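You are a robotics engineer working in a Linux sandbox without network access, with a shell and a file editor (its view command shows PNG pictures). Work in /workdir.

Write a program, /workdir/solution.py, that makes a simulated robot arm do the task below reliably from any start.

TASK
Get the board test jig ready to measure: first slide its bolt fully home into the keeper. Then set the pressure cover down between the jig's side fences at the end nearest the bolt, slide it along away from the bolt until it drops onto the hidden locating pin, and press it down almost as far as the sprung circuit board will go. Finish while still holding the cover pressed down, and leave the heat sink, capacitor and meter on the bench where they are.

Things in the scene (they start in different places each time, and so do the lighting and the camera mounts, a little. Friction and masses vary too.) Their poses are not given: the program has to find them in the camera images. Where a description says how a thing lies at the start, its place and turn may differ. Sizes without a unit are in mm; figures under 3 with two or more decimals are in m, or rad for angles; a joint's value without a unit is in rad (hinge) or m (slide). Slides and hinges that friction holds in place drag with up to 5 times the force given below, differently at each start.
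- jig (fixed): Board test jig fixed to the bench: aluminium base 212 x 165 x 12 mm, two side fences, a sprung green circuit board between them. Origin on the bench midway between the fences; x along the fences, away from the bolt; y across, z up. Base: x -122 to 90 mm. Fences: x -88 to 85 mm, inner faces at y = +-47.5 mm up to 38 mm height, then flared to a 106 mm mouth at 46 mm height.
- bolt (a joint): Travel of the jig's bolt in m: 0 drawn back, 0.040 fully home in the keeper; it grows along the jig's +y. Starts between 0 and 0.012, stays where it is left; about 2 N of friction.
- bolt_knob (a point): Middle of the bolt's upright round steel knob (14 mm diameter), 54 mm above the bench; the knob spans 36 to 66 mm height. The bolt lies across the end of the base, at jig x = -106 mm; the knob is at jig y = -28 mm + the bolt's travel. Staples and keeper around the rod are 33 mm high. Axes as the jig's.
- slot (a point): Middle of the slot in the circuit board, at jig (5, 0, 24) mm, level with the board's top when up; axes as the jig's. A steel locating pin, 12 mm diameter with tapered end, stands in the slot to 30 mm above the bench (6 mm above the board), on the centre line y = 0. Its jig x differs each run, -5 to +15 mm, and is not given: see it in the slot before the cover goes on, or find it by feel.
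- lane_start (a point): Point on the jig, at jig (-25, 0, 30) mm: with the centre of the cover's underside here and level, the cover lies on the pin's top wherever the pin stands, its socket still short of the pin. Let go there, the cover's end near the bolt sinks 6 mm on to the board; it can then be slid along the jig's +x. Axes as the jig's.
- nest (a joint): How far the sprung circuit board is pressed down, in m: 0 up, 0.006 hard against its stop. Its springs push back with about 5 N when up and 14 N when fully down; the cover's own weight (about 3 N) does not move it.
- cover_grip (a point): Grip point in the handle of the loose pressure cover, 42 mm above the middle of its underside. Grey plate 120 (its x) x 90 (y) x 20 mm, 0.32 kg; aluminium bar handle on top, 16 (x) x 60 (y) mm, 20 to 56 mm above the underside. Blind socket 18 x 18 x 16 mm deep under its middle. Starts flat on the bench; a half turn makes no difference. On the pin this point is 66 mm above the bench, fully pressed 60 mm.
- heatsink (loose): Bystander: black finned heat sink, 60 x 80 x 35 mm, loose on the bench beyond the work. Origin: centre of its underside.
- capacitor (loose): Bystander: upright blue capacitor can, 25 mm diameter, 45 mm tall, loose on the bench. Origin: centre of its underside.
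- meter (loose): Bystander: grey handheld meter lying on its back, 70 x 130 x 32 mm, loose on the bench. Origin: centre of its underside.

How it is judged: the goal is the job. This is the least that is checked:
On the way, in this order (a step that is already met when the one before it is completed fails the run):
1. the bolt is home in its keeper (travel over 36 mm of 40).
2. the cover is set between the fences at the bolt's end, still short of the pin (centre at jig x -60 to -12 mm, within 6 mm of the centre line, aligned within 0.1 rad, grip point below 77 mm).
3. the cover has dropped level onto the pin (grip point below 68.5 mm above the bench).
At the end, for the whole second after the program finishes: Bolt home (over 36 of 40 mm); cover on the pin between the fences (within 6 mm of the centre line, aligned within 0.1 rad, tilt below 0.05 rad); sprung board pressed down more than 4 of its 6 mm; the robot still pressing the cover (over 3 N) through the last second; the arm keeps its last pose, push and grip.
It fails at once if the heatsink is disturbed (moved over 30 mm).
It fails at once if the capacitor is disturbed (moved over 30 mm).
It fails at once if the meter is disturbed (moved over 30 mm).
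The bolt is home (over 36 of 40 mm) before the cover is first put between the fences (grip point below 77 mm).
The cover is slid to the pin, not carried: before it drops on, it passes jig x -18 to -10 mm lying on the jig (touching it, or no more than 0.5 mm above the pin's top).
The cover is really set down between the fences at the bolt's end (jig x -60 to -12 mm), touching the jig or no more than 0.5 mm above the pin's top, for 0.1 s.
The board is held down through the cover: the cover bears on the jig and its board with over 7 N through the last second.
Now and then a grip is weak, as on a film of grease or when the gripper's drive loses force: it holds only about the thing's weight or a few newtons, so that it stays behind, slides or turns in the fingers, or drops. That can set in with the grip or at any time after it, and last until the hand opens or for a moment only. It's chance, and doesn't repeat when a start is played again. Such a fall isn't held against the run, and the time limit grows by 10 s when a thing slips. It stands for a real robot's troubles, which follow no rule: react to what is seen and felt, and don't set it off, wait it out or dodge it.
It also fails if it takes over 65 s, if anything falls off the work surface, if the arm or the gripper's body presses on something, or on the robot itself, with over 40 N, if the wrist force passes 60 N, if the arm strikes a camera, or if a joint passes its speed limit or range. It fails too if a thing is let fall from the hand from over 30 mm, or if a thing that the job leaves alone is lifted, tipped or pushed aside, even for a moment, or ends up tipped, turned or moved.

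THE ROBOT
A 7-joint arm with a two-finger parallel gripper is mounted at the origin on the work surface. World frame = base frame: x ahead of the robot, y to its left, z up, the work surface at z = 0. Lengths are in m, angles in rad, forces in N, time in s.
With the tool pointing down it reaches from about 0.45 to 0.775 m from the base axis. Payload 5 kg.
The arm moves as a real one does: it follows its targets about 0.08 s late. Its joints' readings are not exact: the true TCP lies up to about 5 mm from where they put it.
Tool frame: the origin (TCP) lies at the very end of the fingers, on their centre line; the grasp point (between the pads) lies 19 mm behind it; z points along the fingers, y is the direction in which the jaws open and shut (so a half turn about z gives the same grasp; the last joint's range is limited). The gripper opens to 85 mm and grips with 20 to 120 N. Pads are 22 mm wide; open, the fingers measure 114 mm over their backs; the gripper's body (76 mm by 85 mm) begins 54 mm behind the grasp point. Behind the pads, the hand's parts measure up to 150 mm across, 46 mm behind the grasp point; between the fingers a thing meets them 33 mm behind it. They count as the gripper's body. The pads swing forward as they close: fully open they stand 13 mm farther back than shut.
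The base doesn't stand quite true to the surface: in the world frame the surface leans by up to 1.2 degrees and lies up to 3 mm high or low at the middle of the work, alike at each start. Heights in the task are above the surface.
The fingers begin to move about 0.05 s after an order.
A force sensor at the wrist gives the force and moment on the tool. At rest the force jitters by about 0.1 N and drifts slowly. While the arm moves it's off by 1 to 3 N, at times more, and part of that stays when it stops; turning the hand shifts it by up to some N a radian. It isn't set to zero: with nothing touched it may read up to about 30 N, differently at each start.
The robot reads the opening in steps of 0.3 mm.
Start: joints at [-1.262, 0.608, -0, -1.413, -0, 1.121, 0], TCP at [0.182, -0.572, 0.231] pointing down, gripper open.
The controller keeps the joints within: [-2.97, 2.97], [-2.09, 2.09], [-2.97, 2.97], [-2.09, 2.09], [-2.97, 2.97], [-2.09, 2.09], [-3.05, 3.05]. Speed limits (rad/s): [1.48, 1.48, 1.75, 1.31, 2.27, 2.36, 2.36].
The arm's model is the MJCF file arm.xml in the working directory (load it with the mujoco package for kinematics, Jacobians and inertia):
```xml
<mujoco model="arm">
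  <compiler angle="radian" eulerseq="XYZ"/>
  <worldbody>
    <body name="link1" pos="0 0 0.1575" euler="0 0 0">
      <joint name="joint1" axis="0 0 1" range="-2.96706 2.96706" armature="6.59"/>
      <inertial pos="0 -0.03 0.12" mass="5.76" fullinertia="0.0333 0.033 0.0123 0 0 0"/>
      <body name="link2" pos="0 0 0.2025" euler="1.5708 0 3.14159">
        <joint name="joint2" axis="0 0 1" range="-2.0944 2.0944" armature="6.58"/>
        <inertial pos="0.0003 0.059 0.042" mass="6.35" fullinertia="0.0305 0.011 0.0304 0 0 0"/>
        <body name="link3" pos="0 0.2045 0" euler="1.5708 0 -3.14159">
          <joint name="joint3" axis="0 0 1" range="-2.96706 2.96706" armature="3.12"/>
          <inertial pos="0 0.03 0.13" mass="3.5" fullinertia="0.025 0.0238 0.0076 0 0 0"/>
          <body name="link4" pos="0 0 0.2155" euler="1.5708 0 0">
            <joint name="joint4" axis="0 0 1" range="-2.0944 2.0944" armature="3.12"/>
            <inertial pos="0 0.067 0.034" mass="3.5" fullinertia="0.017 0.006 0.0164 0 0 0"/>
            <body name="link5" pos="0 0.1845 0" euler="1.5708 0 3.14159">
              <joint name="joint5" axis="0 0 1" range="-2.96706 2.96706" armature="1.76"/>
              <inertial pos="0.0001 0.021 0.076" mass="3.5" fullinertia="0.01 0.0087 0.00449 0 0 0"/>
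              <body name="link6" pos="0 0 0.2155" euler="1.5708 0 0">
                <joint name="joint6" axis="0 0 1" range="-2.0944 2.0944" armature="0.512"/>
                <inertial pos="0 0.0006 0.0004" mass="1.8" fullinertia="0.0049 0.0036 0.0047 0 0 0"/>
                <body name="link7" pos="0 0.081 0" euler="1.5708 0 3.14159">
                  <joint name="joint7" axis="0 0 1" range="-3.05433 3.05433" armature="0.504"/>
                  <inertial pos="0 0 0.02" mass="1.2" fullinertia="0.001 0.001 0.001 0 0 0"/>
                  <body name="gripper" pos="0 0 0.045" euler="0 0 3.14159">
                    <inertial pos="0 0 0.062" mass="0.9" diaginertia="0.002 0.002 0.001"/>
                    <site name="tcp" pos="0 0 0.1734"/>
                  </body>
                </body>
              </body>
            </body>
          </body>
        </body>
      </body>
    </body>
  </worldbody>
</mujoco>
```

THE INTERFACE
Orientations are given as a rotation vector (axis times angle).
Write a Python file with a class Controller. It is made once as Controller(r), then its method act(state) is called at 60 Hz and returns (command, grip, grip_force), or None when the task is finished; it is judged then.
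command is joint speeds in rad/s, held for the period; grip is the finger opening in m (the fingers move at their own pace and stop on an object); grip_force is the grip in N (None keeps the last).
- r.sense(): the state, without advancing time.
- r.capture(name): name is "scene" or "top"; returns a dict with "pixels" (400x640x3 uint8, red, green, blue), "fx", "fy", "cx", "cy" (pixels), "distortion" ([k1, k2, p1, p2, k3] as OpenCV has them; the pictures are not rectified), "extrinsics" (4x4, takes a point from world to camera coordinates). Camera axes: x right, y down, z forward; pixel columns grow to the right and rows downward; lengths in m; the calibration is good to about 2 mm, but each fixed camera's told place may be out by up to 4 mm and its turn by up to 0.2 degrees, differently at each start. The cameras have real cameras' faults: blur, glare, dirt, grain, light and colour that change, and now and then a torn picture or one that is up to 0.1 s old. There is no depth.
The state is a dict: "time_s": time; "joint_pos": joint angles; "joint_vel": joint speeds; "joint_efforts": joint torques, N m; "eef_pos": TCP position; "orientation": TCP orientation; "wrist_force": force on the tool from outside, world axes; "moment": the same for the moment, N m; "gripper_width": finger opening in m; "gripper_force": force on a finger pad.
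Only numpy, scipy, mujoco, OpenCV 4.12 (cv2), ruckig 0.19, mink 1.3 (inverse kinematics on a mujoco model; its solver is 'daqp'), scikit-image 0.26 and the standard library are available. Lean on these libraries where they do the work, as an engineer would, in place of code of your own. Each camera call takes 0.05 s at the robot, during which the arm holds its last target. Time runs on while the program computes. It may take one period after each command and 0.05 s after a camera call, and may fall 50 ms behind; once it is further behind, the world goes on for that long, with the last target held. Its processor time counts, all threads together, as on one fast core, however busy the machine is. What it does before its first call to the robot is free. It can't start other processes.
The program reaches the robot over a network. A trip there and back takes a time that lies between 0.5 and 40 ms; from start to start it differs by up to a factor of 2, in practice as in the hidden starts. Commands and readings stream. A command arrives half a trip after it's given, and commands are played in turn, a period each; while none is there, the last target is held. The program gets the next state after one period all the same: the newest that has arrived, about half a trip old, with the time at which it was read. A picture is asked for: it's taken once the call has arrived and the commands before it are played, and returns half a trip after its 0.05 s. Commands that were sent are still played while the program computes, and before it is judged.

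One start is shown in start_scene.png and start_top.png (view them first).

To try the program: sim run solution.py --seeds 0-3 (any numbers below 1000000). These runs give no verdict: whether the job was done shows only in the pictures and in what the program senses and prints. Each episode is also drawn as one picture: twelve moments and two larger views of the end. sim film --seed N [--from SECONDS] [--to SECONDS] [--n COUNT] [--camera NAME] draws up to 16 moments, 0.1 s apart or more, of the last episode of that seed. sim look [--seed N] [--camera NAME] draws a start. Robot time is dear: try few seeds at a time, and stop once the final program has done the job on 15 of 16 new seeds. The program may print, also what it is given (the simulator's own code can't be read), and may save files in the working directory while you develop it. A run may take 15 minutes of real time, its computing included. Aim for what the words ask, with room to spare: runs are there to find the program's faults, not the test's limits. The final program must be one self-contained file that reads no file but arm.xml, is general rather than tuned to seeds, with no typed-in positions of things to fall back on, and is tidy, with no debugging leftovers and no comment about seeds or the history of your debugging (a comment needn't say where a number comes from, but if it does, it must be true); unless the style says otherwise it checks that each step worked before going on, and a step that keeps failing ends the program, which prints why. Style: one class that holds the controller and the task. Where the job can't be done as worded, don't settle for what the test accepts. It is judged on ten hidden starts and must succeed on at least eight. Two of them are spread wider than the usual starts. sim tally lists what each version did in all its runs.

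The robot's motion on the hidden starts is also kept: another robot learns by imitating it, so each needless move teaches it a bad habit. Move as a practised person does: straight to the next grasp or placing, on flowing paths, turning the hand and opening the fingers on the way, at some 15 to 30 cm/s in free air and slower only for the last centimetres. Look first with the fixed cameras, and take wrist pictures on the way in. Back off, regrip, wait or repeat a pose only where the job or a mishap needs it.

View /workdir/start_scene.png

View /workdir/start_top.png

```bash
cd /workdir; ls -la; sim --help; sim run --help; sim look --help; nproc
```

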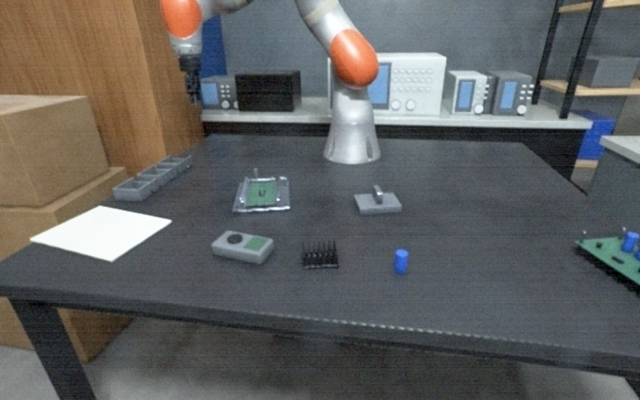

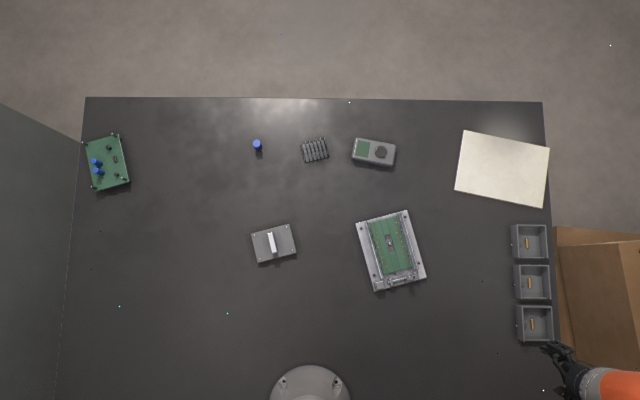

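```text
total 624
drwxr-xr-x  3 agent agent   4096 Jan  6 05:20 .
drwxr-xr-x 23 root  root    4096 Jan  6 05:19 ..
-rw-r--r--  1 agent agent   2247 Jan  1  1970 arm.xml
drwxr-xr-x  2 agent agent   4096 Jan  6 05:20 pics
-rw-r--r--  1 agent agent 352867 Jan  1  1970 start_scene.png
-rw-r--r--  1 agent agent 262435 Jan  1  1970 start_top.png
usage: sim [-h] {run,look,film,tally} ...

positional arguments:
  {run,look,film,tally}

options:
  -h, --help            show this help message and exit
usage: sim run [-h] [--seeds SEEDS] [--film] program

positional arguments:
  program

options:
  -h, --help     show this help message and exit
  --seeds SEEDS
  --film
usage: sim look [-h] [--seed SEED] [--camera CAMERA]

options:
  -h, --help       show this help message and exit
  --seed SEED
  --camera CAMERA
4
```

```bash
cd /workdir; mkdir -p data; cat > cap.py <<'E'
import numpy as np, pickle, os, time
class Controller:
    def __init__(s,r):
        d={'state':r.sense(),'top':[],'scene':[]}
        for i in range(3):
            for n in ('top','scene'):
                d[n].append(r.capture(n))
        d['state2']=r.sense()
        k=len(os.listdir('data'))
        pickle.dump(d,open('data/c_%d.pkl'%time.time_ns(),'wb'))
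        np.set_printoptions(precision=4,suppress=True)
        print(d['state'],d['state2']['time_s'])
        for n in ('top','scene'): print({k:v for k,v in d[n][0].items() if k!='pixels'})
    def act(s,st): return None
E
sim run cap.py --seeds 0-1; ls data pics; sim look --seed 0 --camera top; sim tally
```

```text
seed 0: ran (1.61 s)
  peaks (forces smoothed over 0.04 s; joint_speed as a share of its limit): {'wrist_N': 0.03, 'joint_speed': 0.0}
  printed:
    {'time_s': 0.0, 'joint_pos': array([-1.262 ,  0.6078,  0.    , -1.4132, -0.    ,  1.1206,  0.    ]), 'joint_vel': array([-0.0018, -0.0006, -0.0018,  0.0002,  0.0008,  0.0026,  0.0003]), 'joint_efforts': array([  0.7059, -58.3233,  -0.2266,  23.7904,  -0.6207,   0.0262,
             0.0059]), 'eef_pos': array([ 0.1823, -0.5716,  0.2313]), 'orientation': array([-2.5366,  1.8534,  0.    ]), 'wrist_force': array([  6.9571,  13.5026, -22.6251]), 'moment': array([ 0.4514, -0.0261,  0.121 ]), 'gripper_force': 0.0, 'gripper_width': 0.085347} 0.3083
    {'fx': 393.54, 'fy': 393.06, 'cx': 316.42, 'cy': 202.01, 'distortion': array([-0.0525,  0.0642,  0.0005,  0.0004, -0.0226]), 'extrinsics': array([[-0.0058, -1.    ,  0.0069, -0.0381],
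           [-0.9897,  0.0048, -0.1434,  0.5902],
           [ 0.1434, -0.0076, -0.9896,  1.1182],
           [ 0.    ,  0.    ,  0.    ,  1.    ]])}
    {'fx': 354.7666666666667, 'fy': 354.7666666666667, 'cx': 319.5, 'cy': 199.5, 'distortion': array([-0.05,  0.06,  0.  ,  0.  ,  0.  ]), 'extrinsics': array([[-0.1674,  0.9859,  0.0032,  0.1219],
           [ 0.4393,  0.0775, -0.895 , -0.2022],
           [-0.8826, -0.1484, -0.446 ,  1.4914],
           [ 0.    ,  0.    ,  0.    ,  1.    ]])}
seed 1: ran (1.61 s)
  peaks (forces smoothed over 0.04 s; joint_speed as a share of its limit): {'wrist_N': 0.03, 'joint_speed': 0.0}
  printed:
    {'time_s': 0.0, 'joint_pos': array([-1.262 ,  0.6078,  0.    , -1.4132,  0.    ,  1.1206, -0.    ]), 'joint_vel': array([-0.0015,  0.0001,  0.0017,  0.0017,  0.001 ,  0.0012,  0.0008]), 'joint_efforts': array([  0.7068, -58.3167,  -0.2235,  23.7983,  -0.6148,   0.0287,
             0.0058]), 'eef_pos': array([ 0.1823, -0.5716,  0.2313]), 'orientation': array([-2.5366,  1.8534,  0.    ]), 'wrist_force': array([  2.0469, -12.779 ,  -5.8317]), 'moment': array([ 0.0344, -0.0202,  0.0371]), 'gripper_force': 0.0, 'gripper_width': 0.085347} 0.3083
    {'fx': 393.54, 'fy': 393.06, 'cx': 316.42, 'cy': 202.01, 'distortion': array([-0.0525,  0.0642,  0.0005,  0.0004, -0.0226]), 'extrinsics': array([[-0.02  , -0.9998,  0.0023, -0.0171],
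           [-0.9882,  0.0194, -0.1519,  0.5889],
           [ 0.1518, -0.0053, -0.9884,  1.1379],
           [ 0.    ,  0.    ,  0.    ,  1.    ]])}
    {'fx': 354.7666666666667, 'fy': 354.7666666666667, 'cx': 319.5, 'cy': 199.5, 'distortion': array([-0.05,  0.06,  0.  ,  0.  ,  0.  ]), 'extrinsics': array([[-0.1318,  0.9913,  0.0046,  0.0922],
           [ 0.4157,  0.0595, -0.9075, -0.1928],
           [-0.8999, -0.1177, -0.4199,  1.4833],
           [ 0.    ,  0.    ,  0.    ,  1.    ]])}
2 run
data:
c_1799212865009185874.pkl
c_1799212865057713451.pkl

pics:
picture: /workdir/pics/look_1.png
version 1, cap.py: 2 runs, on seeds 0-1; peak wrist force 0 N, highest fall 0 mm, largest shift of a thing to be left alone 0 mm
The program as it stands hasn't run.
```

```bash
cd /workdir; sed -i '/print/d' cap.py; sim run cap.py --seeds 2-13 | grep -v peaks; cat > v.py <<'E'
import pickle,glob,cv2,numpy as np
D=[pickle.load(open(f,'rb')) for f in sorted(glob.glob('data/c_*'))]
for n,(x0,x1,y0,y1) in dict(top=(160,480,110,350),scene=(160,480,130,300)).items():
    ims=[cv2.resize(d[n][0]['pixels'][y0:y1,x0:x1,::-1],None,fx=1.5,fy=1.5,interpolation=cv2.INTER_CUBIC) for d in D]
    while len(ims)%4: ims.append(ims[0]*0)
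    cv2.imwrite('pics/all_%s.png'%n,np.vstack([np.hstack(ims[i:i+4]) for i in range(0,len(ims),4)]))
E
python v.py
```

View /workdir/pics/all_top.png

View /workdir/pics/all_scene.png

View /workdir/pics/look_1.png

```text
seed 2: ran (1.61 s)
seed 3: ran (1.61 s)
seed 4: ran (1.61 s)
seed 5: ran (1.61 s)
seed 6: ran (1.61 s)
seed 7: ran (1.61 s)
seed 8: ran (1.61 s)
seed 9: ran (1.61 s)
seed 10: ran (1.61 s)
seed 11: ran (1.61 s)
seed 12: ran (1.61 s)
seed 13: ran (1.61 s)
12 run
```

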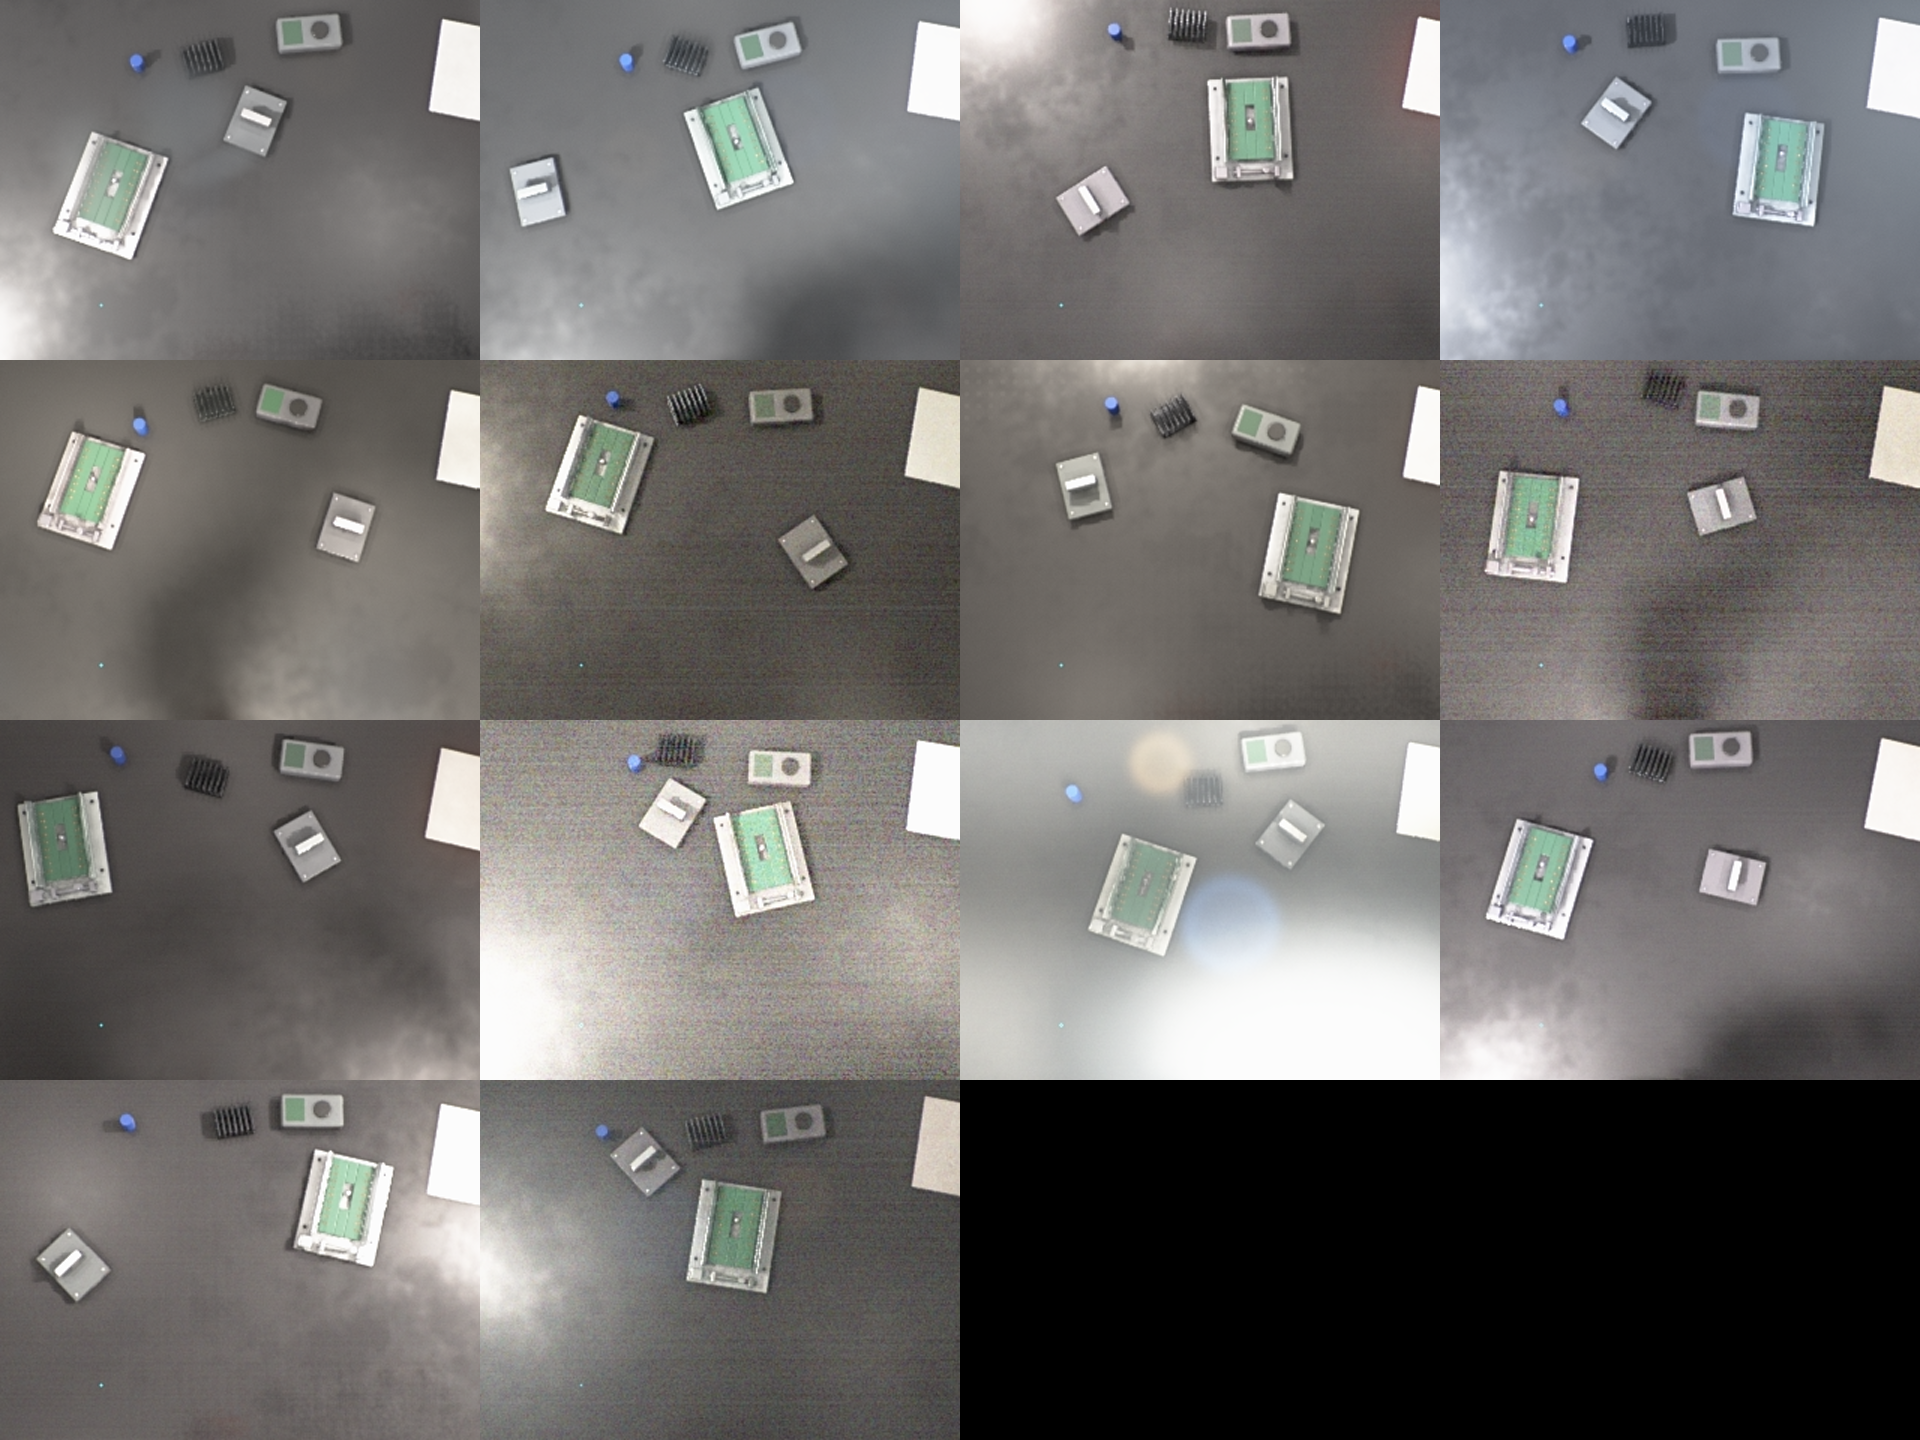

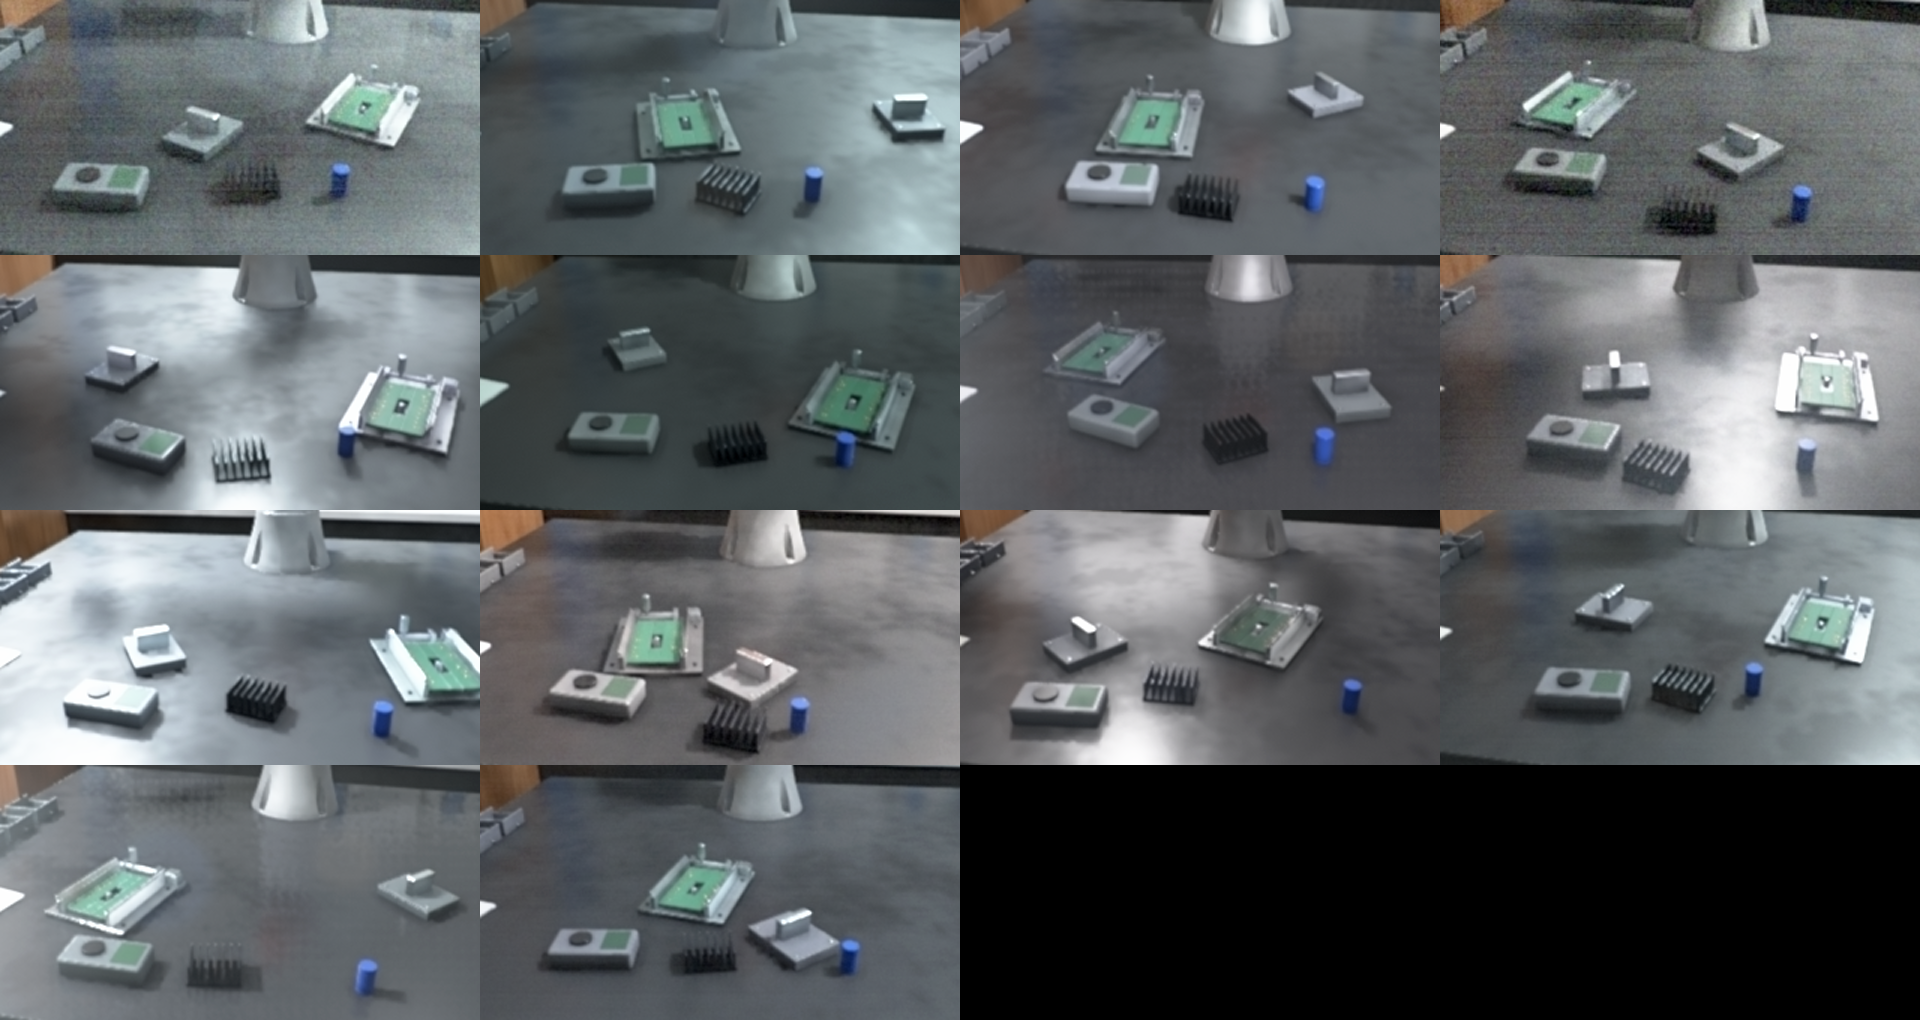

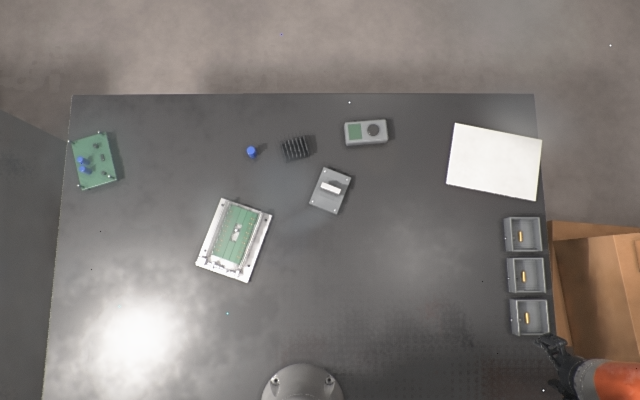

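```bash
cd /workdir; cat > v2.py <<'E'
import pickle,glob,cv2,numpy as np
D=[pickle.load(open(f,'rb')) for f in sorted(glob.glob('data/c_*'))]
def cr(i,n,x,y,w=55):
    im=np.mean([c['pixels'] for c in D[i][n]],0).astype(np.uint8)
    return cv2.resize(im[y-w:y+w,x-w:x+w,::-1],(640,640),interpolation=cv2.INTER_CUBIC)
a=np.hstack([cr(2,'top',353,196),cr(6,'top',392,238),cr(1,'top',198,237,30)])
b=np.hstack([cr(2,'scene',288,208),cr(5,'scene',408,228),cr(1,'scene',446,208,35)])
cv2.imwrite('pics/z.png',np.vstack([a,b]))
E
python v2.py; sim film --seed 2 --n 1 --camera scene; sim film --help; ls pics
```

View /workdir/pics/z.png

```text
picture: /workdir/pics/part_0_2.png
usage: sim film [-h] [--seed SEED] [--from START] [--to STOP] [--n N]
                [--camera CAMERA]

options:
  -h, --help       show this help message and exit
  --seed SEED
  --from START
  --to STOP
  --n N
  --camera CAMERA
all_scene.png
all_top.png
look_1.png
part_0_2.png
z.png
```

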